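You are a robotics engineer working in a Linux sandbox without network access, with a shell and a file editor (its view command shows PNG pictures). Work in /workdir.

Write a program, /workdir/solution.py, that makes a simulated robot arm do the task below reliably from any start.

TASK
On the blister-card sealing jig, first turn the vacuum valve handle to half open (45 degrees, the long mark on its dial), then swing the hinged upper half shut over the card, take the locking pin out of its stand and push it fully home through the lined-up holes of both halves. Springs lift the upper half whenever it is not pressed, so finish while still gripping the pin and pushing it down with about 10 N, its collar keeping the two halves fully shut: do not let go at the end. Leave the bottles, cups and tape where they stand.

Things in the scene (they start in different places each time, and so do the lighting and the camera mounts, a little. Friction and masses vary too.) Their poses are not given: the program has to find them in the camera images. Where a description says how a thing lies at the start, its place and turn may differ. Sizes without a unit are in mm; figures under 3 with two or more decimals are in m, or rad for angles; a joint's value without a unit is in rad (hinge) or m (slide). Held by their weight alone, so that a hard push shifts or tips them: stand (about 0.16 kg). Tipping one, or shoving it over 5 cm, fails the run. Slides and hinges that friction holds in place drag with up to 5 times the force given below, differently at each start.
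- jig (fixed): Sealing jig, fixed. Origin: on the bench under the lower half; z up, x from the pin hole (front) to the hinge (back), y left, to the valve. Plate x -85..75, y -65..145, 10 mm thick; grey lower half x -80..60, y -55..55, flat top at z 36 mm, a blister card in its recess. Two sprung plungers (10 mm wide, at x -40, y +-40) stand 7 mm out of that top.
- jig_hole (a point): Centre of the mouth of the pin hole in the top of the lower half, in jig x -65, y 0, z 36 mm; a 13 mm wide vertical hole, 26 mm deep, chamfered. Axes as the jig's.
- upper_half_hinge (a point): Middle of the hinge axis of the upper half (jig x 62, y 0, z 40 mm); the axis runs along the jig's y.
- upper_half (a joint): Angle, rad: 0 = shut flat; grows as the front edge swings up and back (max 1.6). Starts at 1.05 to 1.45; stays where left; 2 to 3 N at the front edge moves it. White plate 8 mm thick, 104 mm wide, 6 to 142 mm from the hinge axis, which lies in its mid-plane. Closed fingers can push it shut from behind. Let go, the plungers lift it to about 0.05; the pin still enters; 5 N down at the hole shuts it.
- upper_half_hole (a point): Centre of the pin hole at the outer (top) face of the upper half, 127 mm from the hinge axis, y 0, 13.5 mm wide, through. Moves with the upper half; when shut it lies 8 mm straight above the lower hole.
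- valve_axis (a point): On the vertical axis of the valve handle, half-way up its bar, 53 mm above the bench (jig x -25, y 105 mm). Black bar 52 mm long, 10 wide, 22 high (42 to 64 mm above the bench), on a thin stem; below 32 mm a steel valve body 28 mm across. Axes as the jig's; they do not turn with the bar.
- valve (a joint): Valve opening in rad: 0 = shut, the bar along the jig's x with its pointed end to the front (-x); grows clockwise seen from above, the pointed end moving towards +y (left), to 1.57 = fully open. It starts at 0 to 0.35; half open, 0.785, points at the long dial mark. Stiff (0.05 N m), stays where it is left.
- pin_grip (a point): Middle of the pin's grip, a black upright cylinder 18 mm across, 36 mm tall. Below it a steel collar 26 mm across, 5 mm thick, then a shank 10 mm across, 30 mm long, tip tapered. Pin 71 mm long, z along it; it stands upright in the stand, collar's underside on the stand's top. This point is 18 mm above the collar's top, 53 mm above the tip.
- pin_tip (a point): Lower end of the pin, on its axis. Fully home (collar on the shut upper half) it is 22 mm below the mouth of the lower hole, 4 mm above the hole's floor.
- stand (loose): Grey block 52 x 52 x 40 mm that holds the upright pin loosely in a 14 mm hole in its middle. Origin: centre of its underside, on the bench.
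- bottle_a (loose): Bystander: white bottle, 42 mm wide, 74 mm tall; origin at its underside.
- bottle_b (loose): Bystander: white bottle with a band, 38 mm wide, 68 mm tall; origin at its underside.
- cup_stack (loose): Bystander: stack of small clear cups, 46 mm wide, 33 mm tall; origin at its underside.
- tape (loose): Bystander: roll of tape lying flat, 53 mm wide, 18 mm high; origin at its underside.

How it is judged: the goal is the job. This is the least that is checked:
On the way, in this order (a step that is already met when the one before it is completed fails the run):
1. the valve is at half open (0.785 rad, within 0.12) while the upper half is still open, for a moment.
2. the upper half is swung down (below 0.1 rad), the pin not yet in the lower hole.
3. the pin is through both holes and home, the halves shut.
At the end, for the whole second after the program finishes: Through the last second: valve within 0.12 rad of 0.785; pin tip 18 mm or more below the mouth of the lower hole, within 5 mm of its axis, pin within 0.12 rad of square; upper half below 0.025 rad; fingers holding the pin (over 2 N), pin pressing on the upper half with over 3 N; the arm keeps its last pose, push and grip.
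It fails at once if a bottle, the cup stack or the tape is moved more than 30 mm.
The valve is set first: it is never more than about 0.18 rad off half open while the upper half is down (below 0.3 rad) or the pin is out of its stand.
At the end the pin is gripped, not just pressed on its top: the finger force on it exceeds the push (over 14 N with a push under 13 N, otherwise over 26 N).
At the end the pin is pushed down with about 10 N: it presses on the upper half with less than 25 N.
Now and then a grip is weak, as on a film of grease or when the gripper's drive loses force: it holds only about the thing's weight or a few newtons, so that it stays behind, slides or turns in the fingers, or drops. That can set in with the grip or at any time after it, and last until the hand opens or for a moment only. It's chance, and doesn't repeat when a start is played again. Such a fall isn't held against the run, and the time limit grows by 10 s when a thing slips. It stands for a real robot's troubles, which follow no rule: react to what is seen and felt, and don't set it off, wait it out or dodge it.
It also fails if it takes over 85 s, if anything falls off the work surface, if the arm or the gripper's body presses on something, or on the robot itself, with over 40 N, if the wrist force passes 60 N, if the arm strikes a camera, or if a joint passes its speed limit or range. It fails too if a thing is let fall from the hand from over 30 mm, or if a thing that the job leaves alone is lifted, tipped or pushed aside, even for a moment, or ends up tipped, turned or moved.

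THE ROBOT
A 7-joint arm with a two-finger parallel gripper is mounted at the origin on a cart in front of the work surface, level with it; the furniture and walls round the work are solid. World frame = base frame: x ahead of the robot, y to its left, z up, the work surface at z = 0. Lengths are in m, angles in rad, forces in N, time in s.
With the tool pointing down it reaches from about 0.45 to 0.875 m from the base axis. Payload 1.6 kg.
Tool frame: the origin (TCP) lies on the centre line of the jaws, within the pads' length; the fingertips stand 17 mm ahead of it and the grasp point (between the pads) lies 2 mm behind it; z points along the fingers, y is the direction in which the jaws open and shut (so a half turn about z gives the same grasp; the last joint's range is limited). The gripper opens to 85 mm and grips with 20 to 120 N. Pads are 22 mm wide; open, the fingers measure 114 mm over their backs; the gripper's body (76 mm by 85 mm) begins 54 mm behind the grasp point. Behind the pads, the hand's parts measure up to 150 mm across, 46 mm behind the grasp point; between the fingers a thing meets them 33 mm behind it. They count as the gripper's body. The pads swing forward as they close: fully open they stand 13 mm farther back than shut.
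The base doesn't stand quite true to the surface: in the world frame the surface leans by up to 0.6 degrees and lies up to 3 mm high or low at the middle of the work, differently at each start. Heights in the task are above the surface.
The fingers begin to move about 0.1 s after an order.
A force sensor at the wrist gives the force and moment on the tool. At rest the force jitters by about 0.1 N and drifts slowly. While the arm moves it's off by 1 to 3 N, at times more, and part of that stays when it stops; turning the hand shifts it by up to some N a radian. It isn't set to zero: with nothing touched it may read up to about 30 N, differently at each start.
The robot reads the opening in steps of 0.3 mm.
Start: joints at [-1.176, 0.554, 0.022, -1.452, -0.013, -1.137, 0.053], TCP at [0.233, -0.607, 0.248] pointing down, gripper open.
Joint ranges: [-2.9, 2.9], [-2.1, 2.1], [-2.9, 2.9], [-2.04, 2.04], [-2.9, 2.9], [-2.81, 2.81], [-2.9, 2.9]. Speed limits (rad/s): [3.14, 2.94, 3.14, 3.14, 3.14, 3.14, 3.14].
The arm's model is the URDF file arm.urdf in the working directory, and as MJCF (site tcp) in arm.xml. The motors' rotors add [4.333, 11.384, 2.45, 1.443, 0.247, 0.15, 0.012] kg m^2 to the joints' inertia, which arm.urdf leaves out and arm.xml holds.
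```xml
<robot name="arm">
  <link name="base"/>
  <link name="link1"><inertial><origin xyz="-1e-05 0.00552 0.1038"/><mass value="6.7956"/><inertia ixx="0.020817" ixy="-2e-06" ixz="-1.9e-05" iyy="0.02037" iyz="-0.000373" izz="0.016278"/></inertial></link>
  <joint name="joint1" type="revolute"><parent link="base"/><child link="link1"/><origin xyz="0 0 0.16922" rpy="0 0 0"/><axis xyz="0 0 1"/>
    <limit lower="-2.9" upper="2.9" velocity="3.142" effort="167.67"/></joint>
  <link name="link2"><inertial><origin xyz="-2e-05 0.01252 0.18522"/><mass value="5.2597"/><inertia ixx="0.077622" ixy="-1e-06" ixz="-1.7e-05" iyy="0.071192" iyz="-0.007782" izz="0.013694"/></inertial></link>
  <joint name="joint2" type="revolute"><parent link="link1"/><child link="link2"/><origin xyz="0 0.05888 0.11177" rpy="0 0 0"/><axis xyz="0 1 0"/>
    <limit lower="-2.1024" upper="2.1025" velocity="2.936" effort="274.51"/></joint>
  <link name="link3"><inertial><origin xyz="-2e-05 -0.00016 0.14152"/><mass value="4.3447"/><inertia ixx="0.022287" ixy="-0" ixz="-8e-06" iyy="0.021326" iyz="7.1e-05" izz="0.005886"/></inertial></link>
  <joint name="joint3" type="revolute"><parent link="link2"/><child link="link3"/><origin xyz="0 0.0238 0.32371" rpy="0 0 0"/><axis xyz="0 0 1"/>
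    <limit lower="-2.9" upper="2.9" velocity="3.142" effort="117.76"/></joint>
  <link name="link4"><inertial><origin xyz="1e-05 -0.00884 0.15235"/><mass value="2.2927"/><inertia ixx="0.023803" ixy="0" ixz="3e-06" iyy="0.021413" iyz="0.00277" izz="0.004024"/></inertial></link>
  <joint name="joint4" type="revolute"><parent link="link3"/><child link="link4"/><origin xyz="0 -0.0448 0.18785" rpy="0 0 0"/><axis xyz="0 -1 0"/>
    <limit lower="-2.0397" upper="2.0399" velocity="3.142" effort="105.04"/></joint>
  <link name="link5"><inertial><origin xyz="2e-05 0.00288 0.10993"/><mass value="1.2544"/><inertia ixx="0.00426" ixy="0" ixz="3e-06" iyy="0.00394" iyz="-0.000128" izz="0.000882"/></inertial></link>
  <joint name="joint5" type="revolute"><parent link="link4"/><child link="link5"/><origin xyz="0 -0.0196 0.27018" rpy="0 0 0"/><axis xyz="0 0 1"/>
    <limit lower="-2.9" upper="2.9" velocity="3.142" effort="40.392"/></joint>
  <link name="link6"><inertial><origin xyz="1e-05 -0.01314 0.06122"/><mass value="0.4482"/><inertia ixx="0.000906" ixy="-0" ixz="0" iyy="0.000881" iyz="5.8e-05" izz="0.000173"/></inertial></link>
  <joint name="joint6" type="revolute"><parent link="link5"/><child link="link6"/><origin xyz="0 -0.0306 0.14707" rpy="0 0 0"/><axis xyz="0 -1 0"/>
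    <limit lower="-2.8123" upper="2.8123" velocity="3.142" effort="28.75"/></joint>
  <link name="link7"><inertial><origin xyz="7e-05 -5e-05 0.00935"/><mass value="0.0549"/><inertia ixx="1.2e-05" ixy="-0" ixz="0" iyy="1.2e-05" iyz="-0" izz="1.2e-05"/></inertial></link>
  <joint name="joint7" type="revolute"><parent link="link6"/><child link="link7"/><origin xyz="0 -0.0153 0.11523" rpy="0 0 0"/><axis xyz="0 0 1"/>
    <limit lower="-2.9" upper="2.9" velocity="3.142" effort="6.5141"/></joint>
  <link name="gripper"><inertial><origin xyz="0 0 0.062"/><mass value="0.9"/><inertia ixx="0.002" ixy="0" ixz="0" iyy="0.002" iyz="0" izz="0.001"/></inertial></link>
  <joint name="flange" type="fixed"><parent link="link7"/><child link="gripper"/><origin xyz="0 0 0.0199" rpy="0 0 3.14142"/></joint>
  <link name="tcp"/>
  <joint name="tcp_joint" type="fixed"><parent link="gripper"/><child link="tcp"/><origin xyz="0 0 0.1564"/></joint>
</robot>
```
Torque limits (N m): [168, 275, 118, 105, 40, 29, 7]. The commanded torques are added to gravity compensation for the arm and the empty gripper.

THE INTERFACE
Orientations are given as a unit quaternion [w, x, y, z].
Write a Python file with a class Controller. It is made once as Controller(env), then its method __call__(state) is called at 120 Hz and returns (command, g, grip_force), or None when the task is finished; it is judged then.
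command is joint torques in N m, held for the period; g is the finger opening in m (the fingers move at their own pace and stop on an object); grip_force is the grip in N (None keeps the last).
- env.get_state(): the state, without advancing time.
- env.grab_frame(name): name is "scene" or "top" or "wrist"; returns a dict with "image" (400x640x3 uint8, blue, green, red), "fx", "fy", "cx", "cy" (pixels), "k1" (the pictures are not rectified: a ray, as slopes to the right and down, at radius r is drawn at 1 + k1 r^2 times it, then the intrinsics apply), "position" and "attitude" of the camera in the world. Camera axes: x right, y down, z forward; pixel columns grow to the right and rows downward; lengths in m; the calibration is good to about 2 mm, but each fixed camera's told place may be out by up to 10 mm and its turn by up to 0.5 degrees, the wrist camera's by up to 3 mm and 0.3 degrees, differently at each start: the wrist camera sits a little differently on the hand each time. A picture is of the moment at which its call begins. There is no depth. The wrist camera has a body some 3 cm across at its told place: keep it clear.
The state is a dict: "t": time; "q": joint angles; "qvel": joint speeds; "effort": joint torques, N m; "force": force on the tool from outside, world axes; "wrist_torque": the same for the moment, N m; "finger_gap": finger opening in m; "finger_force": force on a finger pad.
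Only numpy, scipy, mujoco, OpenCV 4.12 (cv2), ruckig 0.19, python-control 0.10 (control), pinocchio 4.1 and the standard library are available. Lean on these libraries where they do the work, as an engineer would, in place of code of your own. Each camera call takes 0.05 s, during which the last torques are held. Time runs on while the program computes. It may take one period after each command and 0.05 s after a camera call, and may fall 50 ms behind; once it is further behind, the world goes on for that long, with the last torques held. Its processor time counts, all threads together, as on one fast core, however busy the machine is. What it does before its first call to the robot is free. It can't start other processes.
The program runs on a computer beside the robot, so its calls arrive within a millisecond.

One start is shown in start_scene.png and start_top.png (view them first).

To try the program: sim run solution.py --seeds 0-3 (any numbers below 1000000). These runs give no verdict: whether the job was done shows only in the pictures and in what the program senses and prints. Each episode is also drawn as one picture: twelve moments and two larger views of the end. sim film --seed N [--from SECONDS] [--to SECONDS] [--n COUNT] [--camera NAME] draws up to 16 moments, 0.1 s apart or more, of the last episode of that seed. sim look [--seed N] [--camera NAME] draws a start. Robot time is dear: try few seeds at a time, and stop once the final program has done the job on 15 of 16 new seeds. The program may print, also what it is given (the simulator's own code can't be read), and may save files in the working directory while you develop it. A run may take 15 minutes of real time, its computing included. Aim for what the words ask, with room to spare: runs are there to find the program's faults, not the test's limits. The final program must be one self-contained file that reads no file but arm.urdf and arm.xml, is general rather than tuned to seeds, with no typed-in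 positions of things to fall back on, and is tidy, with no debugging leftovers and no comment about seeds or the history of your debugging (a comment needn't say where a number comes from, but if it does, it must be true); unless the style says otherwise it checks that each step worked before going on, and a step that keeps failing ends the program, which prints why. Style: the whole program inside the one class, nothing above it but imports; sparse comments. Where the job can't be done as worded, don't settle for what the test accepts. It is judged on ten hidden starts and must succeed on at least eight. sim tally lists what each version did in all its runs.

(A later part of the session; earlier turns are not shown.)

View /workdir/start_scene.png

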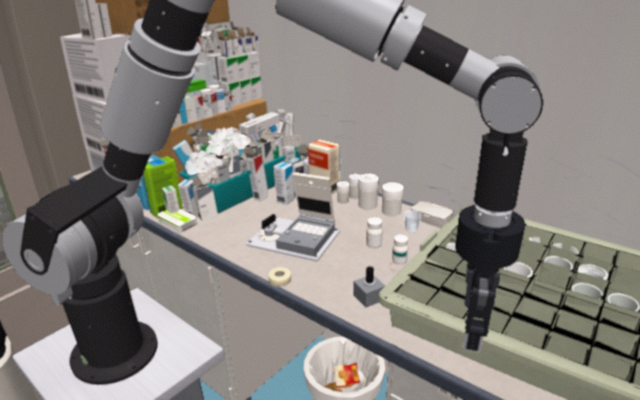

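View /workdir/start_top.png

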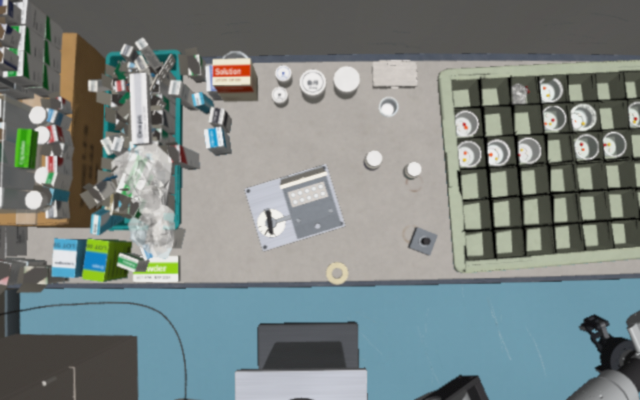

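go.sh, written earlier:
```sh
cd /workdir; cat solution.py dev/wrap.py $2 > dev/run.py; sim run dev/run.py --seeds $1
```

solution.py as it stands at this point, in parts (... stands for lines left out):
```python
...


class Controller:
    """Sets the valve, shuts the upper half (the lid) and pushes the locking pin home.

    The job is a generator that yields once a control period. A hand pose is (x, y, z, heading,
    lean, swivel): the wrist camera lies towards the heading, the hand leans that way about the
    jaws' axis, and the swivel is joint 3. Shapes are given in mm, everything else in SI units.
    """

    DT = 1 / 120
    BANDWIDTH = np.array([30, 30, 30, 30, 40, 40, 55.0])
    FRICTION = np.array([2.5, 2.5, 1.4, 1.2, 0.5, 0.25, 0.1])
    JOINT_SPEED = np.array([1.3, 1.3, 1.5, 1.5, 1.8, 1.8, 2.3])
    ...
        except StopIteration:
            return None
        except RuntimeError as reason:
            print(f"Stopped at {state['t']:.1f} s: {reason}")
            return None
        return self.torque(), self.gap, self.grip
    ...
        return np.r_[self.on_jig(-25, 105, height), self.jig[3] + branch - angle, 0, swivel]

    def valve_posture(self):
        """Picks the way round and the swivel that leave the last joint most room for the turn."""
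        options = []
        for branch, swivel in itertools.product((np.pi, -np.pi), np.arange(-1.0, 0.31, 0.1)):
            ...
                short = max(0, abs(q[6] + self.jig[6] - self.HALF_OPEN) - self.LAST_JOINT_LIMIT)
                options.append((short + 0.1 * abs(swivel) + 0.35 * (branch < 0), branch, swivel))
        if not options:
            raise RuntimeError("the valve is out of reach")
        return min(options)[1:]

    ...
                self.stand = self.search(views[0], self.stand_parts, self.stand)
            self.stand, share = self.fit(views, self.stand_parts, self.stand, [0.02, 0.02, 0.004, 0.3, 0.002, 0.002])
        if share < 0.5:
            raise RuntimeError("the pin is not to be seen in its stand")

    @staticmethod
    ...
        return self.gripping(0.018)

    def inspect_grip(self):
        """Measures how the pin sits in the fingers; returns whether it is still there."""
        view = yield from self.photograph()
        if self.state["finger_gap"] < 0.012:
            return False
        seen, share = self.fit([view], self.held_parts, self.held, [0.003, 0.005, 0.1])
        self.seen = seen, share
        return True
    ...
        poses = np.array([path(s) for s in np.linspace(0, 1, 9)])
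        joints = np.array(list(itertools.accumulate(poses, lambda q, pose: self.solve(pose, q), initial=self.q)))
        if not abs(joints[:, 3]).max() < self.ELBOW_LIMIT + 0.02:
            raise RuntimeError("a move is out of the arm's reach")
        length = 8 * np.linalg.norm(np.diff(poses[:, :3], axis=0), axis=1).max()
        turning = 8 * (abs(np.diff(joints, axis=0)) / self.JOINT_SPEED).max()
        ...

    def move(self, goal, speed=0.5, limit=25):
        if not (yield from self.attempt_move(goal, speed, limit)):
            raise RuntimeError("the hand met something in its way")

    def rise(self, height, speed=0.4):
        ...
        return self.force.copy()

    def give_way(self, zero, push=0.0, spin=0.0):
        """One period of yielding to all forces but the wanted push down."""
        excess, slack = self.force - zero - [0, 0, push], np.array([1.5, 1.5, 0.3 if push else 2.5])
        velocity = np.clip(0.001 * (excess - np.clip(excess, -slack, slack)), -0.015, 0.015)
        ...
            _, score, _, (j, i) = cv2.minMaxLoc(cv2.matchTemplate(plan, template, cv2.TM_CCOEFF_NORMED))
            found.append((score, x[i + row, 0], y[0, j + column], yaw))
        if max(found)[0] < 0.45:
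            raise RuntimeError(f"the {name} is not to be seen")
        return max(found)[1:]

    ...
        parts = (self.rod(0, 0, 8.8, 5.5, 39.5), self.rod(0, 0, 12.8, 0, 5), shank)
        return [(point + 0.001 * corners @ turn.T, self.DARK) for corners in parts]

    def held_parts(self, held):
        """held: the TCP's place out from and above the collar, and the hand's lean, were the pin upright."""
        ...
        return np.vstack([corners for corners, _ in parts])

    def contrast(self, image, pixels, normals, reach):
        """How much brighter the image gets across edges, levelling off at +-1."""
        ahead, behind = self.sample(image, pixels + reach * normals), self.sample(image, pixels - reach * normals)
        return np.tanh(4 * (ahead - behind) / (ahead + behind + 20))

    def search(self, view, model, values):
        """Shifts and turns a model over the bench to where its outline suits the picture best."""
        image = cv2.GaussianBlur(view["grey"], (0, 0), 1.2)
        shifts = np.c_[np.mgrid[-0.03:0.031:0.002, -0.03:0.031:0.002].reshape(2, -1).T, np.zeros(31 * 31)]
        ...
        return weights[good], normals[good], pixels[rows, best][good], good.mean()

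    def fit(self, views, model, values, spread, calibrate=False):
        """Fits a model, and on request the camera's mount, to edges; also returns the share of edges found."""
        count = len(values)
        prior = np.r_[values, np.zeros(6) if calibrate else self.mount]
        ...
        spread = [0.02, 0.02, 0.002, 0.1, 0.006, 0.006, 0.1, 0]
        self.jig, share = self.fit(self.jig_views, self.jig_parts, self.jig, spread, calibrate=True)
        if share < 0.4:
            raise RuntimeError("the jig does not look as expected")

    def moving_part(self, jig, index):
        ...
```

```bash
cd /workdir; cp solution.py dev/v2.py; cat > solution.py <<'E'
import itertools

import cv2
import mujoco
import numpy as np
from scipy.optimize import least_squares
from scipy.spatial.transform import Rotation


class Controller:
    """Sets the valve, shuts the upper half (the lid) and pushes the locking pin home.

    The job is a generator that yields once a control period. Shapes are in mm, all else is SI.
    pose:  x, y, z of the TCP, heading (where the wrist camera lies), lean (that way), joint 3
    jig:   x, y, z, yaw, two tilts, the valve's angle, the lid's angle
    stand: x, y, z, yaw, the pin's offset from its middle
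    pin:   x, y, z of the collar's underside, heading of the tip, tilt from upright
    held:  the TCP's place out from and above the collar and the hand's lean, were the pin upright
    """

    DT = 1 / 120
    BANDWIDTH = np.array([30, 30, 30, 30, 40, 40, 55.0])
    FRICTION = np.array([2.5, 2.5, 1.4, 1.2, 0.5, 0.25, 0.1])
    JOINT_SPEED = np.array([1.3, 1.3, 1.5, 1.5, 1.8, 1.8, 2.3])
    JOINT_LIMIT = np.array([2.8, 2.0, 2.8, 2.01, 2.8, 2.7, 2.83])
    SWIVEL = -0.7
    LEAN = 0.35  # leaning outwards reaches nearer to the base than pointing down does
    MOST_LEAN = 0.92  # beyond this the camera comes near the lid when the pin is home
    OPEN = 0.085
    GRIP = 60.0
    PUSH = 10.0
    HALF_OPEN = np.pi / 4
    TRIES = 4
    VALVE, LID = 6, 7
    DARK, BRIGHT, HIDES = 1, -1, 0
    PLAN = np.mgrid[0.3:0.9:0.002, -0.45:0.45:0.002].transpose(1, 2, 0)

    def __init__(self, env):
        self.env = env
        self.model = mujoco.MjModel.from_xml_path("arm.xml")
        self.model.opt.gravity[:] = 0
        self.data = mujoco.MjData(self.model)
        self.finger_mask = np.zeros((400, 640), np.uint8)
        self.finger_mask[245:, :215] = self.finger_mask[245:, 400:] = self.finger_mask[350:] = 1
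        self.mount = np.zeros(6)
        self.jig = self.stand = self.held = self.heights = None
        self.top_view = self.rough_stand = None
        self.jig_views = []
        self.gap = self.OPEN
        self.resting = False
        self.state = env.get_state()
        self.force, self.zero = self.state["force"].copy(), self.state["force"].copy()
        self.q = self.state["q"].copy()
        self.target, self.rate, self.integral = self.q.copy(), np.zeros(7), np.zeros(7)
        position, turn, _ = self.kinematics(self.q)
        self.pose = np.r_[position, self.bearing(turn[:, 0]), 0, self.q[2]]
        self.job = self.run()

    def __call__(self, state):
        self.state = state
        self.force += 0.35 * (state["force"] - self.force)
        try:
            next(self.job)
        except StopIteration:
            return None
        except RuntimeError as reason:
            print(f"Stopped at {state['t']:.1f} s: {reason}")
            return None
        return self.torque(), self.gap, self.GRIP

    def run(self):
        yield from self.survey_bench()
        yield from self.survey_jig()
        yield from self.set_valve()
        yield from self.shut_lid()
        yield from self.lock()

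    # The valve and the lid

    def survey_bench(self):
        self.top_view = yield from self.photograph("top")
        x, y, yaw = self.match(self.jig_picture, np.arange(-0.7, 0.71, 0.07), 0.03, "jig")
        self.jig = np.array([x, y, 0, yaw, 0, 0, 0.17, 1.25])
        x, y, yaw = self.match(self.stand_picture, np.arange(0, 1.5, 0.2), 0.05, "pin's stand")
        self.stand = self.rough_stand = np.array([x, y, 0, yaw, 0, 0])

    def survey_jig(self):
        # Views from several sides also tell how the wrist camera sits on the hand.
        for turn, lean in ((-1.2, self.LEAN), (0.1, 0), (1.5, 0)):
            view = yield from self.look(self.on_jig(-25, 45, 30), self.jig[3] + turn, lean, 0.22)
            if not self.jig_views:
                self.jig = self.search(view, self.jig_parts, self.jig)
            self.measure_jig(view)

    def set_valve(self):
        posture = self.valve_posture()
        for height in (250, 150):
            yield from self.move(self.valve_pose(self.HALF_OPEN / 2, height, *posture))
        self.measure_jig((yield from self.photograph()))
        for _ in range(self.TRIES):
            # The hand goes up and down part-turned, which keeps its knuckles off the lid's corner.
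            yield from self.open(0.034)
            yield from self.move(self.valve_pose(max(self.jig[self.VALVE], 0.4), 62, *posture), 0.15, 15)
            yield from self.move(self.valve_pose(self.jig[self.VALVE], 62, *posture), 0.15, 15)
            yield from self.close()
            yield from self.spin(self.valve_pose(self.HALF_OPEN, 62, *posture)[3])
            yield from self.open(0.042)
            yield from self.rise(self.jig[2] + 0.15, 0.25)
            yield from self.open(self.OPEN)
            self.measure_joint((yield from self.photograph()), self.VALVE)
            if abs(self.jig[self.VALVE] - self.HALF_OPEN) < 0.04:
                return
        raise RuntimeError(f"the valve stays at {self.jig[self.VALVE]:.2f} rad")

    def valve_pose(self, angle, height, branch, swivel):
        # The camera goes on the pointed end's side, away from the open lid.
        return np.r_[self.on_jig(-25, 105, height), self.jig[3] + branch - angle, 0, swivel]

    def valve_posture(self):
        """Picks the way round and the swivel that leave the last joint most room for the turn."""
        options = []
        for branch, swivel in itertools.product((np.pi, -np.pi), np.arange(-1.0, 0.31, 0.1)):
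            q = self.solve(self.valve_pose(self.HALF_OPEN, 62, branch, swivel))
            if (abs(q) < self.JOINT_LIMIT - 0.02).all():
                short = max(0, abs(q[6] + self.jig[self.VALVE] - self.HALF_OPEN) - self.JOINT_LIMIT[6])
                options.append((short + 0.1 * abs(swivel) + 0.3 * (branch < 0), branch, swivel))
        if not options:
            raise RuntimeError("the valve is out of reach")
        return min(options)[1:]

    def shut_lid(self):
        for _ in range(self.TRIES):
            yield from self.rise(0.25)
            self.gap = 0.0
            start = self.jig[self.LID] + 0.15
            yield from self.move(np.r_[self.lid_pose(start)[:2], 0.25, self.lid_pose(start)[3:]])
            yield from self.move(self.lid_pose(start), 0.2, 15)
            yield from self.follow(lambda s: self.lid_pose(start + s * (0.025 - start)), 0.09, 30)
            yield from self.wait(0.2)
            yield from self.rise(0.11)
            self.gap = self.OPEN
            view = yield from self.look(self.on_jig(-45, 10, 44), self.jig[3], self.LEAN, 0.11)
            self.measure_joint(view, self.LID)
            if self.jig[self.LID] < 0.085:
                return
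        raise RuntimeError(f"the upper half stays at {self.jig[self.LID]:.2f} rad")

    def lid_pose(self, angle):
        """The pose in which an edge of the shut fingertips lies on the lid's back, beside the hole."""
        along = np.array([-np.cos(angle), 0, np.sin(angle)])
        back = np.array([np.sin(angle), 0, np.cos(angle)])
        tip = [62, -22, 40] + 120 * along + (4 + 11 * abs(np.sin(angle - self.LEAN))) * back
        tcp = tip + 17 * np.array([np.sin(self.LEAN), 0, np.cos(self.LEAN)])
        return np.r_[self.on_jig(*tcp), self.jig[3], self.LEAN, self.SWIVEL]

    # The pin

    def lock(self):
        pin = yield from self.survey_stand()
        for attempt in range(2 * self.TRIES):
            if attempt:
                yield from self.open(0.036)
                pin = yield from self.find_pin()
            if pin[4] > 0:
                ready = yield from self.take_fallen(pin)
            else:
                ready = yield from self.take_upright(pin)
            if ready and (yield from self.press_home()):
                return
        raise RuntimeError("the pin keeps slipping")

    def survey_stand(self):
        views = []
        for turn, lean, distance in ((0.6, 0.1, 0.15), (0, self.LEAN, 0.095)):
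            heading = self.bearing(self.stand) + turn
            views.append((yield from self.look(self.stand[:3] + [0, 0, 0.05], heading, lean, distance)))
            if len(views) == 1:
                self.stand = self.search(views[0], self.stand_parts, self.stand)
            self.stand, share = self.fit(views, self.stand_parts, self.stand, [0.02, 0.02, 0.004, 0.3, 0.002, 0.002])
        if share < 0.5:
            raise RuntimeError("the pin is not to be seen in its stand")
        return np.r_[self.stand[:3] + [*self.stand[4:], 0.04], self.bearing(self.stand), 0]

    def in_jig(self, height=0.0):
        """The pin upright on the holes' axis, this high above home."""
        return np.r_[self.on_jig(-65, 0, 44 + 1000 * height), self.jig[3], 0]

    def holding(self, pin, held):
        return np.r_[pin[:3] + self.pin_turn(pin) @ [held[0], 0, held[1]], pin[3], held[2] - pin[4], self.SWIVEL]

    def pin_turn(self, pin):
        return self.turn(0, 0, pin[3]) @ self.turn(0, -pin[4], 0)

    def gripping(self):
        return abs(self.state["finger_gap"] - 0.017) < 0.004 and self.state["finger_force"] > 0.6 * self.GRIP

    def off_home(self):
        """Where the held pin's collar is, from its place when home."""
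        position = self.kinematics(self.state["q"])[0]
        return position - self.holding(self.in_jig(), self.held)[:3]

    def take_upright(self, pin):
        """Takes the standing pin and brings it into the holes; returns whether that worked."""
        in_holes = np.linalg.norm(pin[:3] - self.in_jig()[:3]) < 0.012
        pin = np.r_[pin[:3], self.jig[3] if in_holes else self.bearing(pin), 0]
        self.held = np.array([0, 0.029, self.LEAN])
        grasp = self.holding(pin, self.held)
        self.gap = 0.04
        yield from self.move(grasp + [0, 0, 0.045, 0, 0, 0])
        yield from self.open(0.04)
        yield from self.move(grasp, 0.12, 10)
        yield from self.close()
        if in_holes or not self.gripping():
            return self.gripping()
        yield from self.carry(grasp + [0, 0, 0.07, 0, 0, 0], 0.2)
        if not (yield from self.inspect_grip()):
            return False
        if self.gripping() and self.held[1] < 0.0325:
            return (yield from self.bring_to_jig())
        yield from self.lower_into(pin)
        return False

    def bring_to_jig(self):
        for _ in range(self.TRIES):
            above = self.holding(self.in_jig(0.066), self.held)
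            if self.pose[2] < above[2] - 0.01:
                yield from self.carry(np.r_[self.pose[:2], above[2], self.pose[3:]], 0.3)
            arrived = yield from self.carry(above, 0.45)
            if not (yield from self.inspect_grip()):
                return False
            if arrived:
                yield from self.lower_into(self.in_jig())
                if self.off_home()[2] < 0.02:
                    return True
        raise RuntimeError("the pin does not go into the holes")

    def lower_into(self, pin):
        seated = self.holding(pin, self.held)
        if np.linalg.norm(seated[:2] - self.pose[:2]) > 0.001 or abs(seated[4] - self.pose[4]) > 0.03:
            yield from self.move(np.r_[seated[:2], max(self.pose[2], seated[2] + 0.042), seated[3:]], 0.2)
        yield from self.tare()
        if self.pose[2] > seated[2] + 0.042:
            yield from self.try_move(seated + [0, 0, 0.04, 0, 0, 0], 0.1, 4)
        yield from self.try_move(seated + [0, 0, 0.009, 0, 0, 0], 0.05, 4)
        yield from self.push(0.5 * self.PUSH, seated[2] - 0.007)

    def press_home(self):
        """Seats the pin, eases to the final push, and checks the grip and the collar's place."""
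        for force in (1.4 * self.PUSH, 2 * self.PUSH):
            yield from self.push(force, self.in_jig()[2] + 0.02)
            if not (yield from self.inspect_grip(rest=False)) or not self.gripping():
                return False
            # With the fingertips down on the collar, or only the grip's end held, it has slipped.
            if not 0.0262 < self.held[1] < 0.042:
                return False
            offset = self.off_home()
            if offset[2] < 0.0015 and np.linalg.norm(offset) < 0.004:
                return (yield from self.settle())
        return False

    def settle(self):
        height, calm = self.kinematics(self.state["q"])[0][2], 0
        for _ in range(round(4 / self.DT)):
            yield from self.give_way(self.PUSH, gain=0.0006)
            if not self.gripping() or abs(self.kinematics(self.state["q"])[0][2] - height) > 0.001:
                return False
            calm = calm + 1 if abs(self.force[2] - self.zero[2] - self.PUSH) < 0.8 else 0
            if calm * self.DT > 0.4:
                return True
        return abs(self.force[2] - self.zero[2] - self.PUSH) < 2.5

    def inspect_grip(self, rest=True):
        """Measures how the pin sits in the fingers; returns whether it is still there."""
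        view = yield from self.photograph(rest=rest)
        if self.state["finger_gap"] < 0.012:
            return False
        spread = [0.002, 0.005, 0.05]
        held, share = self.fit([view], self.held_parts, self.held, spread)
        if share < 0.6 or abs(held[1] - self.held[1]) > 0.002:
            turns = np.arange(-0.4, 0.41, 0.1) if rest else [0]
            guesses = [np.r_[self.turn(0, turn, 0)[::2, ::2] @ [self.held[0], up], self.held[2] + turn]
                       for up in np.arange(0.023, 0.058, 0.002) for turn in turns]
            held, share = self.fit([view], self.held_parts, self.best([view], self.held_parts, guesses)[1], spread)
        if share > 0.4:
            self.held = held
        return True

    # A pin that has slipped out of the hand

    def find_pin(self):
        self.map_heights()
        lost_at = self.pose[:2].copy()
        yield from self.rise(max(self.pose[2], 0.15))
        self.gap = self.OPEN
        middle = (self.stand[:2] + self.in_jig()[:2]) / 2
        for spot in (lost_at, middle + [0.08, 0], middle - [0.05, 0], self.jig[:2], self.stand[:2]):
            spot = spot * max(1, 0.42 / np.linalg.norm(spot))
            view = yield from self.look(np.r_[spot, 0.02], self.bearing(spot), 0.2, 0.2)
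            score, pin = self.best([view], self.loose_parts, self.pin_guesses(view))
            if score < 0.35:
                continue
            spread = [0.005, 0.005, 0.003] + ([0.2, 0.2] if pin[4] else [0, 0])
            pin, _ = self.fit([view], self.loose_parts, pin, spread)
            middle_of_pin = pin[:3] + self.pin_turn(pin) @ [0, 0, 0.008]
            closer = yield from self.look(middle_of_pin, self.bearing(pin) + 0.6, self.LEAN, 0.16 - min(pin[2], 0.04))
            pin, share = self.fit([view, closer], self.loose_parts, pin, spread)
            if share > 0.45:
                return pin
        raise RuntimeError("the fallen pin is not to be found")

    def pin_guesses(self, view):
        """The pin standing in either hole, or lying with its grip on any black patch of that size."""
        guesses = [self.in_jig(height) for height in (0, 0.003, 0.006)]
        guesses += [np.r_[self.stand[:3] + [x, y, 0.04], 0, 0] for x in (-0.001, 0.001) for y in (-0.001, 0.001)]
        grey = cv2.GaussianBlur(view["grey"], (0, 0), 1)
        black = np.uint8((grey < 0.42 * np.percentile(grey[:245], 75)) & (self.finger_mask == 0))
        cores = cv2.morphologyEx(black, cv2.MORPH_OPEN, self.disc(13))
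        _, _, stats, centres = cv2.connectedComponentsWithStats(cores)
        patches = centres[(stats[:, 4] > 300) & (stats[:, 4] < 1800)]
        ground = np.dstack([self.PLAN, self.heights[0] + self.stand[2]])[::2, ::2].reshape(-1, 3)
        pixels = self.project(view, ground + [0, 0, 0.014])
        for patch in patches[np.argsort(np.linalg.norm(patches - [320, 150], axis=1))[:5]]:
            spot = ground[np.linalg.norm(pixels - patch, axis=1).argmin()]
            if np.linalg.norm(spot[:2] - self.on_jig(-25, 105, 0)[:2]) < 0.025:
                continue
            for heading, tilt in itertools.product(np.arange(0, 6.28, 0.16), (1.27, 1.68)):
                axis = self.pin_turn([0, 0, 0, heading, tilt])[:, 2]
                guesses.append(np.r_[spot[:2] - 0.022 * axis[:2], spot[2] + 0.0125, heading, tilt])
        return guesses

    def take_fallen(self, pin):
        """Takes the pin with a slanting hand that can stand it up, or else lays it where one can."""
        for lean in (self.MOST_LEAN, self.MOST_LEAN - 0.15, pin[4] - 0.3, pin[4], pin[4] + 0.3, pin[4] + 0.6):
            self.held = self.lying_grip(pin, lean)
            grasp = self.clear_posture(self.holding(pin, self.held))
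            if grasp is not None:
                break
        else:
            raise RuntimeError("the hand has no room to take the fallen pin")
        yield from self.move(self.over(grasp))
        yield from self.open(0.032)
        if not (yield from self.try_move(grasp + [0, 0, 0.015, 0, 0, 0], 0.25, 10)):
            return False
        yield from self.try_move(grasp, 0.04, 4)
        yield from self.close()
        if not self.gripping():
            return False
        if lean > self.MOST_LEAN:
            yield from self.lay_down(pin)
            return False
        yield from self.carry(self.over(grasp), 0.3)
        return (yield from self.inspect_grip()) and (yield from self.bring_to_jig())

    def lying_grip(self, pin, lean):
        """The grip at this lean that keeps the fingertips off the collar and off what the pin lies on."""
        up = 0.029 if lean <= self.MOST_LEAN else 0.023
        slant = abs(lean - pin[4])
        height = 0.017 * np.cos(slant) + 0.011 * np.sin(slant) + 0.0025 - 0.0125
        return np.array([max((height - up * np.cos(pin[4])) / np.sin(pin[4]), 0.004), up, lean])

    def lay_down(self, pin):
        middle = (self.stand[:2] + self.in_jig()[:2]) / 2
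        spots = sorted(middle + np.mgrid[-0.04:0.13:0.02, -0.1:0.11:0.02].reshape(2, -1).T,
                       key=lambda spot: np.linalg.norm(spot - middle))
        for spot, turn in itertools.product(spots, (2.0, -2.0, 2.4, -2.4)):
            goal = np.r_[spot, self.stand[2] + 0.0125, self.bearing(spot) + turn, pin[4]]
            room = self.heights[1][self.cells(goal[:3] + self.rod(0, 0, 0.045, 0))].max() < 0.005
            if room and self.clear_posture(self.holding(goal, self.lying_grip(goal, self.MOST_LEAN))) is not None:
                release = self.clear_posture(self.holding(goal, self.held))
                if release is not None:
                    break
        else:
            raise RuntimeError("there is no room to lay the pin down")
        if (yield from self.carry(self.over(self.pose), 0.3)) and (yield from self.carry(self.over(release), 0.4)):
            yield from self.try_move(release + [0, 0, 0.012, 0, 0, 0], 0.25, 8)
            yield from self.try_move(release - [0, 0, 0.003, 0, 0, 0], 0.03, 2.5)
        elif self.state["finger_gap"] > 0.012:
            yield from self.lay_down(pin)

    @staticmethod
    def over(pose):
        return np.r_[pose[:2], 0.14, pose[3:]]

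    def clear_posture(self, pose):
        """The pose with a way round and a swivel that reach it from above, or None if there is no room."""
        layers = ((17, 11, 24), (0, 11, 28), (-20, 14, 38), (-35, 20, 58), (-48, 20, 70), (-58, 42, 66), (-130, 45, 45))
        hand = [[x * wide, y * across, z] for z, wide, across in layers for x in (-1, 0, 1) for y in np.linspace(-1, 1, 7)]
        hand = np.vstack([hand, self.box((47, 87), (-20, 20), (-146, -106))])
        points = pose[:3] + 0.001 * hand @ self.attitude(*pose[3:5]).T
        if (points[:, 2] < self.heights[1][self.cells(points)] + self.stand[2] - 0.002).any():
            return None
        near = self.bearing(pose) + (pose[3] - self.bearing(pose) + np.pi) % (2 * np.pi) - np.pi
        for heading in (near, near - 2 * np.pi * np.sign(near - self.bearing(pose))):
            for swivel in (self.SWIVEL, -0.35, -1.0, 0.0, 0.4):
                goal = np.r_[pose[:3], heading, pose[4], swivel]
                start = self.over(self.pose) if self.pose[2] < 0.14 else self.pose
                way = np.vstack([np.linspace(self.pose, start, 3), np.linspace(start, self.over(goal), 9),
                                 np.linspace(self.over(goal), goal, 4)])
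                joints = self.joint_path(way)
                if (abs(joints) < self.JOINT_LIMIT - 0.02).all() and joints[:, 5].max() < -0.2:
                    return goal
        return None

    def cells(self, points):
        index = np.clip(np.round((points[:, :2] - self.PLAN[0, 0]) / 0.002), 0, np.subtract(self.PLAN.shape[:2], 1))
        return tuple(index.astype(int).T)

    def map_heights(self):
        """Two plans of heights: what the pin can lie on, and what the hand must stay above."""
        plan = self.plan_view(self.top_view["image"], 0.03, self.rough_stand[:2] - self.stand[:2])
        smooth = 1 - cv2.dilate(cv2.Canny(cv2.GaussianBlur(plan, (0, 0), 1), 25, 45), self.disc(3)) // 255
        _, labels, stats, _ = cv2.connectedComponentsWithStats(cv2.morphologyEx(smooth, cv2.MORPH_OPEN, self.disc(5)))
        bench = labels == 1 + stats[1:, 4].argmax()
        tint = plan - np.median(plan[bench], axis=0)
        things = np.uint8(~bench & ~((labels > 0) & (stats[labels, 2:4].max(axis=2) < 25) & (abs(tint).max(axis=2) < 9)))
        things[:int(np.median(bench.argmax(axis=0))) + 5] = 0
        low = cv2.dilate(things * (tint[..., 2] > 12), self.disc(5))
        tall = cv2.morphologyEx(things, cv2.MORPH_OPEN, self.disc(17))
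        others, known = np.float32(np.maximum(0.022 * low, 0.085 * tall)), np.zeros(things.shape, np.float32)
        for corners, height in ((self.on_jig(*self.box((-85, 75), (-65, 145), (0,)).T), 0.01),
                                (self.stand_parts(self.stand)[1][0], 0.04),
                                (self.on_jig(*self.box((-80, 70), (-55, 55), (0,)).T), 0.048),
                                (self.on_jig(*self.rod(-25, 105, 28, 0).T), 0.064)):
            polygon = cv2.convexHull(np.int32(self.cells(corners)[::-1]).T.copy())
            cv2.polylines(cv2.fillConvexPoly(others, polygon, 0), [polygon], True, 0, 14)
            cv2.fillConvexPoly(known, polygon, height)
        self.heights = known, cv2.dilate(np.maximum(known, cv2.dilate(others, self.disc(5))), self.disc(3))

    # Motion

    @staticmethod
    def bearing(point):
        return np.arctan2(point[1], point[0])

    @staticmethod
    def turn(*vector):
        return cv2.Rodrigues(np.array(vector, float))[0]

    def attitude(self, heading, lean):
        return self.turn(0, 0, heading) @ self.turn(0, lean, 0) * [1, -1, -1]

    def kinematics(self, q):
        self.data.qpos[:] = q
        mujoco.mj_kinematics(self.model, self.data)
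        mujoco.mj_comPos(self.model, self.data)
        jacobian = np.zeros((6, 7))
        mujoco.mj_jacSite(self.model, self.data, jacobian[:3], jacobian[3:], 0)
        return self.data.site_xpos[0].copy(), self.data.site_xmat[0].reshape(3, 3).copy(), jacobian

    def solve(self, pose, guess=None):
        """Inverse kinematics by Newton's method; out of all joint ranges if there is no answer."""
        if guess is None:
            bearing, swivel = self.bearing(pose), pose[5]
            guess = [bearing - 0.7 * swivel, 0.7, 0, -1.8, -0.7 * swivel, -0.9, bearing - pose[3] + 0.6 * swivel]
        q, free, attitude = np.array(guess), [0, 1, 3, 4, 5, 6], self.attitude(*pose[3:5])
        q[2] = pose[5]
        for _ in range(20):
            position, turn, jacobian = self.kinematics(q)
            error = np.r_[pose[:3] - position, Rotation.from_matrix(attitude @ turn.T).as_rotvec()]
            step = np.linalg.solve(jacobian[:, free], error)
            q[free] += step / max(1, abs(step).max() / 0.3)
            if abs(step).max() < 1e-3:
                return q
        return np.full(7, 10.0)

    def joint_path(self, poses):
        return np.array(list(itertools.accumulate(poses, lambda q, pose: self.solve(pose, q), initial=self.q))[1:])

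    def torque(self):
        # The last joint waits at its limit while the heading is beyond it.
        target = np.r_[self.q[:6], np.clip(self.q[6], -self.JOINT_LIMIT[6], self.JOINT_LIMIT[6])]
        rate = (target - self.target) / self.DT
        acceleration = np.clip((rate - self.rate) / self.DT, -12, 12)
        error = self.target - self.state["q"]
        self.target, self.rate = target, rate
        if self.resting:
            return np.zeros(7)
        self.integral = np.clip(self.integral + 5 * error * self.DT, -0.02, 0.02)
        acceleration += self.BANDWIDTH * (self.BANDWIDTH * (error + self.integral) + 1.6 * (rate - self.state["qvel"]))
        self.data.qpos[:], self.data.qvel[:], self.data.qacc[:] = self.state["q"], self.state["qvel"], acceleration
        self.model.opt.disableflags |= mujoco.mjtDisableBit.mjDSBL_CONSTRAINT
        mujoco.mj_inverse(self.model, self.data)
        return self.data.qfrc_inverse + self.FRICTION * np.tanh(rate / 0.02)

    def step(self, pose):
        self.pose, self.q = pose, self.solve(pose, self.q)
        yield

    def wait(self, seconds):
        for _ in range(round(seconds / self.DT)):
            yield

    def follow(self, path, speed, limit, loaded=False):
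        """Follows path(0..1) smoothly; returns False if a force, or a failing grip, stopped it."""
        poses = np.array([path(s) for s in np.linspace(0, 1, 13)])
        joints = self.joint_path(poses)
        if (abs(joints) > self.JOINT_LIMIT + 0.005)[:, :6].any():
            raise RuntimeError("a move is out of the arm's reach")
        length = 12 * np.linalg.norm(np.diff(poses[:, :3], axis=0), axis=1).max()
        turning = 12 * (abs(np.diff(joints, axis=0)) / self.JOINT_SPEED).max()
        duration = max(1.875 * length / speed, 1.875 * turning, 0.25 + 1.3 * length ** 0.5)
        zero, s, pace = self.force.copy(), 0.0, 1.0
        loaded = loaded and self.gripping()
        while s < 1:
            if pace < 1 or loaded and not self.gripping():
                pace -= self.DT / 0.15
            if pace <= 0 or np.linalg.norm(self.force - zero) > limit:
                return False
            s = min(1, s + pace * self.DT / duration)
            yield from self.step(path(s ** 3 * (10 - 15 * s + 6 * s * s)))
        return True

    def try_move(self, goal, speed, limit, loaded=False):
        start = self.pose.copy()
        return (yield from self.follow(lambda s: start + s * (goal - start), speed, limit, loaded))

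    def move(self, goal, speed=0.5, limit=25):
        if not (yield from self.try_move(goal, speed, limit)):
            raise RuntimeError("the hand met something in its way")

    def carry(self, goal, speed):
        return (yield from self.try_move(goal, speed, 20, loaded=True))

    def rise(self, height, speed=0.4):
        yield from self.move(np.r_[self.pose[:2], height, self.pose[3:]], speed, 40)

    def tare(self):
        yield from self.wait(0.2)
        self.zero = self.force.copy()

    def give_way(self, push=0.0, spin=0.0, gain=0.001):
        """One period of yielding to all forces but the wanted push down."""
        excess, slack = self.force - self.zero - [0, 0, push], np.array([1.5, 1.5, 0.2 if push else 2.5])
        velocity = np.clip(gain * (excess - np.clip(excess, -slack, slack)), -0.012, 0.012)
        yield from self.step(self.pose + np.r_[velocity, spin, 0, 0] * self.DT)

    def push(self, force, lowest):
        """Pushes down until the hand stops sinking."""
        heights = []
        while self.pose[2] > lowest and len(heights) * self.DT < 6:
            yield from self.give_way(force)
            heights.append(self.pose[2])
            if len(heights) > 30 and heights[-30] - heights[-1] < 0.0003:
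                return

    def spin(self, heading):
        yield from self.step(self.pose + [0, 0, 0, self.q[6] - self.target[6], 0, 0])
        for angle in np.diff((heading - self.pose[3]) * (1 - np.cos(np.linspace(0, np.pi, 150))) / 2):
            yield from self.give_way(spin=angle / self.DT)
        yield from self.wait(0.3)

    def close(self):
        yield from self.tare()
        self.gap = 0.0
        for _ in range(round(0.6 / self.DT)):
            yield from self.give_way()

    def open(self, gap):
        self.gap = gap
        yield from self.wait(0.15 + abs(gap - self.state["finger_gap"]) / 0.13)

    # Pictures

    def look(self, point, heading, lean, distance):
        position = point - self.attitude(heading, lean) @ [0.05 - 0.15 * distance, 0, distance]
        yield from self.move(np.r_[position, heading, lean, self.SWIVEL])
        return (yield from self.photograph())

    def photograph(self, camera="wrist", rest=True):
        """Takes a picture; at rest the torques are zero, so the arm stays put while it is studied."""
        yield from self.wait(0.15)
        self.resting = rest
        yield from self.wait(2 * self.DT)
        self.resting = False
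        view = self.env.grab_frame(camera)
        view["on_wrist"] = camera == "wrist"
        view["turn"] = Rotation.from_quat(view["attitude"], scalar_first=True).as_matrix()
        view["grey"] = cv2.cvtColor(view["image"], cv2.COLOR_BGR2GRAY).astype(np.float32)
        return view

    def project(self, view, points, mount=None):
        local = (points - view["position"]) @ view["turn"]
        if view["on_wrist"]:
            mount = self.mount if mount is None else mount
            local = (local - mount[:3]) @ self.turn(*mount[3:])
        slope = local[..., :2] / local[..., 2:]
        slope = slope * (1 + view["k1"] * (slope ** 2).sum(-1, keepdims=True))
        return slope * [view["fx"], view["fy"]] + [view["cx"], view["cy"]]

    @staticmethod
    def sample(image, pixels):
        return cv2.remap(image, pixels.astype(np.float32), None, cv2.INTER_LINEAR, borderMode=cv2.BORDER_REPLICATE)

    @staticmethod
    def disc(size):
        return cv2.getStructuringElement(cv2.MORPH_ELLIPSE, (size, size))

    def plan_view(self, image, height, shift=0):
        points = np.dstack([self.PLAN + shift, np.full(self.PLAN.shape[:2], height)])
        return self.sample(image, self.project(self.top_view, points))

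    @staticmethod
    def jig_picture(yaw):
        u, v = np.mgrid[-100:100:2, -80:160:2]
        x, y = u * np.cos(yaw) + v * np.sin(yaw), v * np.cos(yaw) - u * np.sin(yaw)
        bar, dial = (abs(x + 25) < 26) & (abs(y - 105) < 6), np.hypot(x + 25, y - 105) < 34
        card, lower_half = (abs(x - 20) < 20) & (abs(y) < 45), (abs(x + 10) < 70) & (abs(y) < 55)
        plate = (abs(x + 5) < 80) & (abs(y - 40) < 105)
        return np.select([bar, dial, card, lower_half, plate], [0.1, 0.95, 0.75, 0.45, 0.75], 0.6), (50, 40)

    @staticmethod
    def stand_picture(yaw):
        u, v = np.mgrid[-40:41:2, -40:41:2]
        x, y = u * np.cos(yaw) + v * np.sin(yaw), v * np.cos(yaw) - u * np.sin(yaw)
        return np.select([np.hypot(x, y) < 10, np.maximum(abs(x), abs(y)) < 26], [0.12, 0.42], 0.6), (20, 20)

    def match(self, picture, yaws, height, name):
        """Finds a thing's rough place and turn in the top view."""
        plan, found = self.plan_view(self.top_view["grey"], height), []
        for yaw in yaws:
            template, (row, column) = picture(yaw)
            template = cv2.GaussianBlur(template.astype(np.float32), (0, 0), 1.3)
            _, score, _, (j, i) = cv2.minMaxLoc(cv2.matchTemplate(plan, template, cv2.TM_CCOEFF_NORMED))
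            found.append((score, *self.PLAN[i + row, j + column], yaw))
        if max(found)[0] < 0.45:
            raise RuntimeError(f"the {name} is not to be seen")
        return max(found)[1:]

    # Models: lists of (corners of a convex part, its shade), parts that hide others first

    @staticmethod
    def box(x, y, z):
        return np.array(list(itertools.product(x, y, z)), float)

    @staticmethod
    def rod(x, y, radius, *heights):
        angles = np.tile(np.arange(20) * np.pi / 10, len(heights))
        return np.column_stack([x + radius * np.cos(angles), y + radius * np.sin(angles), np.repeat(heights, 20)])

    def jig_turn(self, jig):
        return self.turn(*jig[4:6], 0) @ self.turn(0, 0, jig[3])

    def on_jig(self, x, y, z):
        return self.jig[:3] + 0.001 * np.transpose([x, y, z]) @ self.jig_turn(self.jig).T

    @staticmethod
    def placed(parts, position, turn):
        return [(position + 0.001 * corners @ turn.T, shade) for corners, shade in parts]

    def jig_parts(self, jig):
        lid = self.box((-142, -6), (-52, 52), (-4, 4)) @ self.turn(0, jig[self.LID], 0).T + [62, 0, 40]
        bar = self.box((-24, 28), (-5, 5), (43.5, 62)) @ self.turn(0, 0, -jig[self.VALVE]).T + [-25, 105, 0]
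        plungers = [(self.rod(-40, y, 4.6, 43), self.BRIGHT) for y in (-40, 40)]
        pipe, barb = self.box((-30, -20), (55, 105), (16, 26)), self.box((-39, 14), (98, 112), (14, 28))
        lower_half, dial = self.box((-80, 60), (-55, 55), (10, 36)), self.rod(-25, 105, 33.5, 12.5)
        bolts = [(self.rod(x, 136, 4.8, 10, 11.6), self.DARK) for x in (-76, 66)]
        parts = [(lid, self.HIDES), (bar, self.DARK), *plungers, (pipe, self.HIDES), (lower_half, self.DARK),
                 (barb, self.HIDES), (dial, self.BRIGHT), *bolts]
        return self.placed(parts, jig[:3], self.jig_turn(jig))

    def bar_parts(self, jig):
        return self.jig_parts(jig)[:2]

    def lid_parts(self, jig):
        """The face of the lid that looks up."""
        lid = self.jig_parts(jig)[0][0]
        return [(lid[:4] if jig[self.LID] > 0.6 else lid[1::2], self.BRIGHT)]

    def stand_parts(self, stand):
        block = [(self.box((-26, 26), (-26, 26), (0, 40)), self.DARK)]
        grip = self.pin_parts(stand[:3] + [*stand[4:], 0.04], np.eye(3))[:1]
        return grip + self.placed(block, stand[:3], self.turn(0, 0, stand[3]))

    def pin_parts(self, position, turn):
        grip, collar = self.rod(0, 0, 8.8, 5.5, 39.5), self.rod(0, 0, 12.8, 0, 5)
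        shank = np.vstack([self.rod(0, 0, 5, 0, -24), self.rod(0, 0, 2.5, -30)])
        return self.placed([(grip, self.DARK), (collar, self.DARK), (shank, self.DARK)], position, turn)

    def loose_parts(self, pin):
        return self.pin_parts(pin[:3], self.pin_turn(pin))[:3 if pin[4] else 2]

    def held_parts(self, held):
        position, turn, _ = self.kinematics(self.state["q"])
        upright = turn @ self.attitude(0, held[2]).T
        fingers = [(self.box((-11, 11), y, (-25, 17)), self.HIDES) for y in ((8, 25), (-25, -8))]
        pin = self.pin_parts(position - upright @ [held[0], 0, held[1]], upright)
        shank_shows = position[2] - held[1] > self.jig[2] + 0.07
        return self.placed(fingers, position, turn) + pin[:3 if shank_shows else 2]

    # Fitting models to edges

    @staticmethod
    def corners(parts):
        return np.vstack([corners for corners, _ in parts])

    def outline(self, view, parts):
        """Visible points of the parts' outlines, as weights of all corners, and their dark-to-bright normals."""
        hidden, pixels, first = self.finger_mask.copy(), self.project(view, self.corners(parts)), 0
        weights, normals = [], []
        for corners, shade in parts:
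            hull = first + cv2.convexHull(np.float32(pixels[first:first + len(corners)]), returnPoints=False).ravel()
            first += len(corners)
            if shade != self.HIDES:
                following = np.roll(hull, -1)
                sides = pixels[following] - pixels[hull]
                lengths = np.linalg.norm(sides, axis=1)
                ends = np.cumsum(lengths)
                along = np.arange(1.5, min(ends[-1], 3000), 3)
                side, rows = np.searchsorted(ends, along), np.arange(len(along))
                weight = np.zeros((len(along), len(pixels)))
                weight[rows, hull[side]] = (ends[side] - along) / lengths[side]
                weight[rows, following[side]] = 1 - weight[rows, hull[side]]
                u, v = (weight @ pixels).T
                seen = (abs(u - 320) < 312) & (abs(v - 200) < 192)
                seen[seen] = hidden[v[seen].astype(int), u[seen].astype(int)] == 0
                weights.append(weight[seen])
                normals.append((shade * sides[side, ::-1] * [1, -1] / lengths[side, None])[seen])
            polygon = np.int32(pixels[hull].round())
            cv2.polylines(cv2.fillConvexPoly(hidden, polygon, 1), [polygon], True, 1, 4)
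        return np.vstack(weights), np.vstack(normals)

    def contrast(self, image, pixels, normals):
        """How much brighter the image gets across edges, levelling off at +-1."""
        ahead, behind = self.sample(image, pixels + 1.8 * normals), self.sample(image, pixels - 1.8 * normals)
        return np.tanh(4 * (ahead - behind) / (ahead + behind + 20))

    def best(self, views, model, guesses):
        """The highest mean contrast along the outline, and the guess that has it."""
        scores = []
        for guess in guesses:
            parts, contrasts = model(guess), []
            for view in views:
                weights, normals = self.outline(view, parts)
                if len(weights):
                    pixels = self.project(view, weights @ self.corners(parts))
                    contrasts.extend(self.contrast(view["grey"], pixels[None], normals)[0])
            scores.append(np.sum(contrasts) / (len(contrasts) + 15))
        return max(scores), guesses[np.argmax(scores)]

    def search(self, view, model, values):
        """Shifts and turns a model over the bench to where its outline suits the picture best."""
        image = cv2.GaussianBlur(view["grey"], (0, 0), 1.2)
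        shifts = 0.001 * self.box(range(-34, 35, 2), range(-34, 35, 2), (0,))
        found = []
        for yaw in np.linspace(-0.14, 0.14, 7):
            trial = values + yaw * np.eye(len(values))[3]
            parts = model(trial)
            weights, normals = self.outline(view, parts)
            pixels = self.project(view, weights[::2] @ self.corners(parts) + shifts[:, None])
            scores = self.contrast(image, pixels, normals[::2]).mean(axis=1)
            trial[:3] += shifts[scores.argmax()]
            found.append((scores.max(), trial))
        return max(found, key=lambda item: item[0])[1]

    def edges(self, view, parts, reach):
        """Looks along the outline's normals for the strongest edges within reach."""
        weights, normals = self.outline(view, parts)
        if not len(weights):
            return weights, normals, normals, 0.0
        offsets = np.arange(-reach, reach + 0.1, 0.25)
        pixels = self.project(view, weights @ self.corners(parts))[:, None] + offsets[:, None] * normals[:, None]
        image = cv2.GaussianBlur(view["grey"], (0, 0), 0.6)
        rise = self.sample(image, pixels + normals[:, None]) - self.sample(image, pixels - normals[:, None])
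        rows, best = np.arange(len(rise)), rise.argmax(axis=1)
        good = (rise[rows, best] > 8) & (best > 0) & (best < len(offsets) - 1)
        return weights[good], normals[good], pixels[rows, best][good], good.mean()

    def fit(self, views, model, values, spread, calibrate=False):
        """Fits a model, and on request the camera's mount, to edges; also returns the share of edges found."""
        count = len(values)
        prior = np.r_[values, np.zeros(6) if calibrate else self.mount]
        spread = np.r_[spread, np.repeat([0.002, 0.004], 3) * calibrate]
        free = np.flatnonzero(spread)
        scale = np.diag(spread)[:, free]
        shift = (np.r_[values, self.mount] - prior)[free] / spread[free]

        def misfit(shift):
            trial = prior + scale @ shift
            corners = self.corners(model(trial[:count]))
            gaps = np.concatenate([((self.project(view, weights @ corners, trial[count:]) - targets) * normals).sum(1)
                                   for view, (weights, normals, targets, _) in zip(views, edges)])
            return np.r_[np.sign(gaps) * np.sqrt(np.log1p((4 * gaps / reach) ** 2)) * reach / 4, shift]

        for reach in (8, 4, 2.5):
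            edges = [self.edges(view, model(values), reach) for view in views]
            shift = least_squares(misfit, shift, method="lm", ftol=1e-4, xtol=1e-4).x
            values, self.mount = np.split(prior + scale @ shift, [count])
        return values, min(share for *_, share in edges)

    def scan_joint(self, views, joint, low, high):
        model = self.bar_parts if joint == self.VALVE else self.lid_parts
        guesses = np.tile(self.jig, (round((high - low) / 0.015), 1))
        guesses[:, joint] = np.linspace(low, high, len(guesses))
        self.jig = self.best(views, model, guesses)[1]
        return model

    def measure_jig(self, view):
        self.jig_views.append(view)
        self.scan_joint(self.jig_views, self.LID, 1.0, 1.5)
        self.scan_joint(self.jig_views, self.VALVE, 0, 0.4)
        self.jig[[2, 4, 5]] = 0
        spread = [0.02, 0.02, 0.002, 0.1, 0.006, 0.006, 0.1, 0]
        self.jig, share = self.fit(self.jig_views, self.jig_parts, self.jig, spread, calibrate=True)
        if share < 0.4:
            raise RuntimeError("the jig does not look as expected")

    def measure_joint(self, view, joint):
        model = self.scan_joint([view], joint, 0, 1.57)
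        self.jig, share = self.fit([view], model, self.jig, 0.1 * np.eye(8)[joint])
        if share < 0.3:
            raise RuntimeError("the valve's bar or the upper half is not to be seen")
E
cat > dev/drop.py <<'E'


Logged = Controller
class Controller(Logged):
    """Fault injection: lets the pin go once on its way to the jig."""
    dropped=None
    def __call__(s, st):
        out=Logged.__call__(s, st)
        if out is None: return None
        if s.dropped is None and s.held is not None and s.gripping() and s.pose[2]>.13:
            u=(s.pose[1]-s.stand[1])/(s.in_jig()[1]-s.stand[1])
            if u>FRACTION: s.dropped=st['t']; s.say('DROP',s.pose)
        if s.dropped is not None and st['t']<s.dropped+.3: return out[0],.021,out[2]
        return out
E
cat >> dev/wrap.py <<'E'
    def best(s,views,model,guesses):
        r=Base.best(s,views,model,guesses)
        if model.__name__ in('loose_parts','held_parts'): s.say('best',model.__name__,len(guesses),round(r[0],2),r[1])
        return r
    def clear_posture(s,pose):
        r=Base.clear_posture(s,pose)
        if r is not None: s.say('posture',r)
        return r
    def off_home(s):
        r=Base.off_home(s); s.say('off home',r*1e3); return r
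E
cat > dev/inj.sh <<'E'
cd /workdir; (cat dev/drop.py; echo "FRACTION=$2") > dev/drop_now.py; bash dev/go.sh $1 dev/drop_now.py
E
bash dev/inj.sh 2 0.25
```

```text
seed 2: stopped at 85.00 s: out of time (85.0 s, 1.52 s of it while the program computed)
  peaks (forces smoothed over 0.04 s; joint_speed as a share of its limit): {'wrist_N': 21.81, 'joint_speed': 0.7}
  printed:
    key 9397_33
    5.5 posture [ 3.1416 -0.    ]
    7.4 fit 4 [ 0.5047  0.0294  0.0005 -0.246   0.0078 -0.0044  0.0356  1.3281] 0.94 [-0.0002 -0.0016 -0.0011  0.003  -0.0021 -0.0013]
    13.5 fit 1 [0.789  1.3281] 0.91 
    22.2 fit 1 [0.789  0.0375] 1.0 
    23.3 fit 1 [ 0.4711 -0.1964 -0.0017  1.0354 -0.0002 -0.0002] 1.0 
    24.1 fit 2 [ 0.4711 -0.1964 -0.0015  1.0367 -0.0002 -0.0001] 1.0 
    27.1 fit 1 [0.0006 0.029  0.363 ] 0.92 
    27.5 DROP [ 0.4635 -0.135   0.138  -0.3571  0.3533 -0.7   ]
    28.0 fit 1 [0.0006 0.0265 0.361 ] 0.15 
    28.0 best held_parts 162 0.11 [-0.0062  0.0221  0.063 ]
    28.0 fit 1 [-0.006   0.0216  0.0568] 0.17 
    30.6 best loose_parts 327 0.27 [ 0.473  -0.1479  0.011   4.16    1.27  ]
    31.7 best loose_parts 87 0.29 [ 0.4743 -0.1459  0.011   4.      1.27  ]
    32.6 best loose_parts 167 0.35 [0.5079 0.1315 0.075  1.76   1.68  ]
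    33.6 best loose_parts 327 0.34 [0.5479 0.2966 0.011  0.32   1.27  ]
    34.8 best loose_parts 87 0.42 [ 0.4765 -0.1446  0.011   4.16    1.68  ]
    34.8 fit 1 [ 0.4764 -0.1452  0.011   4.0001  1.3451] 0.51 
    35.7 fit 2 [ 0.4759 -0.1453  0.0106  4.113   1.6103] 0.49 
    35.7 posture [ 0.4925 -0.1211  0.0207 -2.1702 -0.6903 -0.7   ]
    43.4 fit 1 [0.0134 0.0306 0.8537] 0.3 
    43.4 best held_parts 162 0.2 [0.0199 0.0263 1.22  ]
    43.4 fit 1 [0.0198 0.0265 1.2338] 0.23 
    47.0 fit 1 [0.0158 0.0293 1.0116] 0.42 
    47.0 best held_parts 162 0.18 [0.0199 0.0263 1.22  ]
    47.0 fit 1 [0.0188 0.0271 1.2099] 0.39 
    51.1 off home [-0.141  -0.0797  0.4316]
    52.3 fit 1 [0.0159 0.0296 0.9922] 0.52 
    52.3 best held_parts 18 0.23 [0.0113 0.029  0.92  ]
    52.3 fit 1 [0.0159 0.0296 0.9922] 0.52 
    52.3 off home [-4.7911  1.2097 -5.7258]
    52.8 fit 1 [0.0164 0.0262 1.0342] 0.38 
    52.8 best held_parts 18 0.36 [0.0159 0.029  0.9922]
    52.8 fit 1 [0.0163 0.0262 1.0374] 0.37 
    52.8 off home [-4.8085  1.1919 -6.11  ]
    54.7 best loose_parts 327 0.31 [0.4397 0.0474 0.059  2.88   1.27  ]
    55.8 best loose_parts 7 0.1 [ 0.4721 -0.1954  0.0385  0.      0.    ]
    56.7 best loose_parts 167 0.43 [0.4814 0.0336 0.059  6.08   1.68  ]
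    56.7 fit 1 [0.4841 0.0328 0.0595 6.1492 1.437 ] 0.78 
    57.6 fit 2 [0.4846 0.0336 0.0578 6.0307 1.6859] 0.86 
    57.6 posture [ 0.4614  0.0396  0.0648 -0.2525  0.     -0.7   ]
    62.9 best loose_parts 247 0.37 [0.5479 0.2966 0.011  0.32   1.27  ]
    62.9 fit 1 [0.548  0.2932 0.0107 0.3081 1.1799] 0.72 
    64.3 fit 2 [0.5479 0.2934 0.0105 0.3018 1.1872] 0.11 
    66.0 best loose_parts 7 0.1 [ 0.4721 -0.1954  0.0385  0.      0.    ]
    66.9 best loose_parts 167 0.42 [0.4814 0.0336 0.059  6.08   1.68  ]
    66.9 fit 1 [0.4838 0.0328 0.0593 6.1549 1.4178] 0.76 
    67.9 fit 2 [0.4846 0.0334 0.0577 6.0291 1.6822] 0.86 
    67.9 posture [ 0.4614  0.0394  0.0647 -0.2541  0.     -0.7   ]
    71.5 posture [ 0.5823 -0.1003  0.0209 -2.6052 -0.7622 -0.7   ]
    71.5 posture [ 0.5769 -0.1035  0.018  -2.6052  0.     -0.7   ]
    78.6 best loose_parts 167 0.49 [ 0.558  -0.1168  0.011   3.68    1.27  ]
    78.6 fit 1 [ 0.5562 -0.1153  0.0111  3.6356  1.491 ] 0.79 
    79.5 fit 2 [ 0.5562 -0.1157  0.0133  3.6783  1.6893] 0.88 
    79.5 posture [ 0.5823 -0.1002  0.0231 -2.6049 -0.7693 -0.7   ]
seed 2 drawn, picture: /workdir/pics/film_9_2.png
1 run
```

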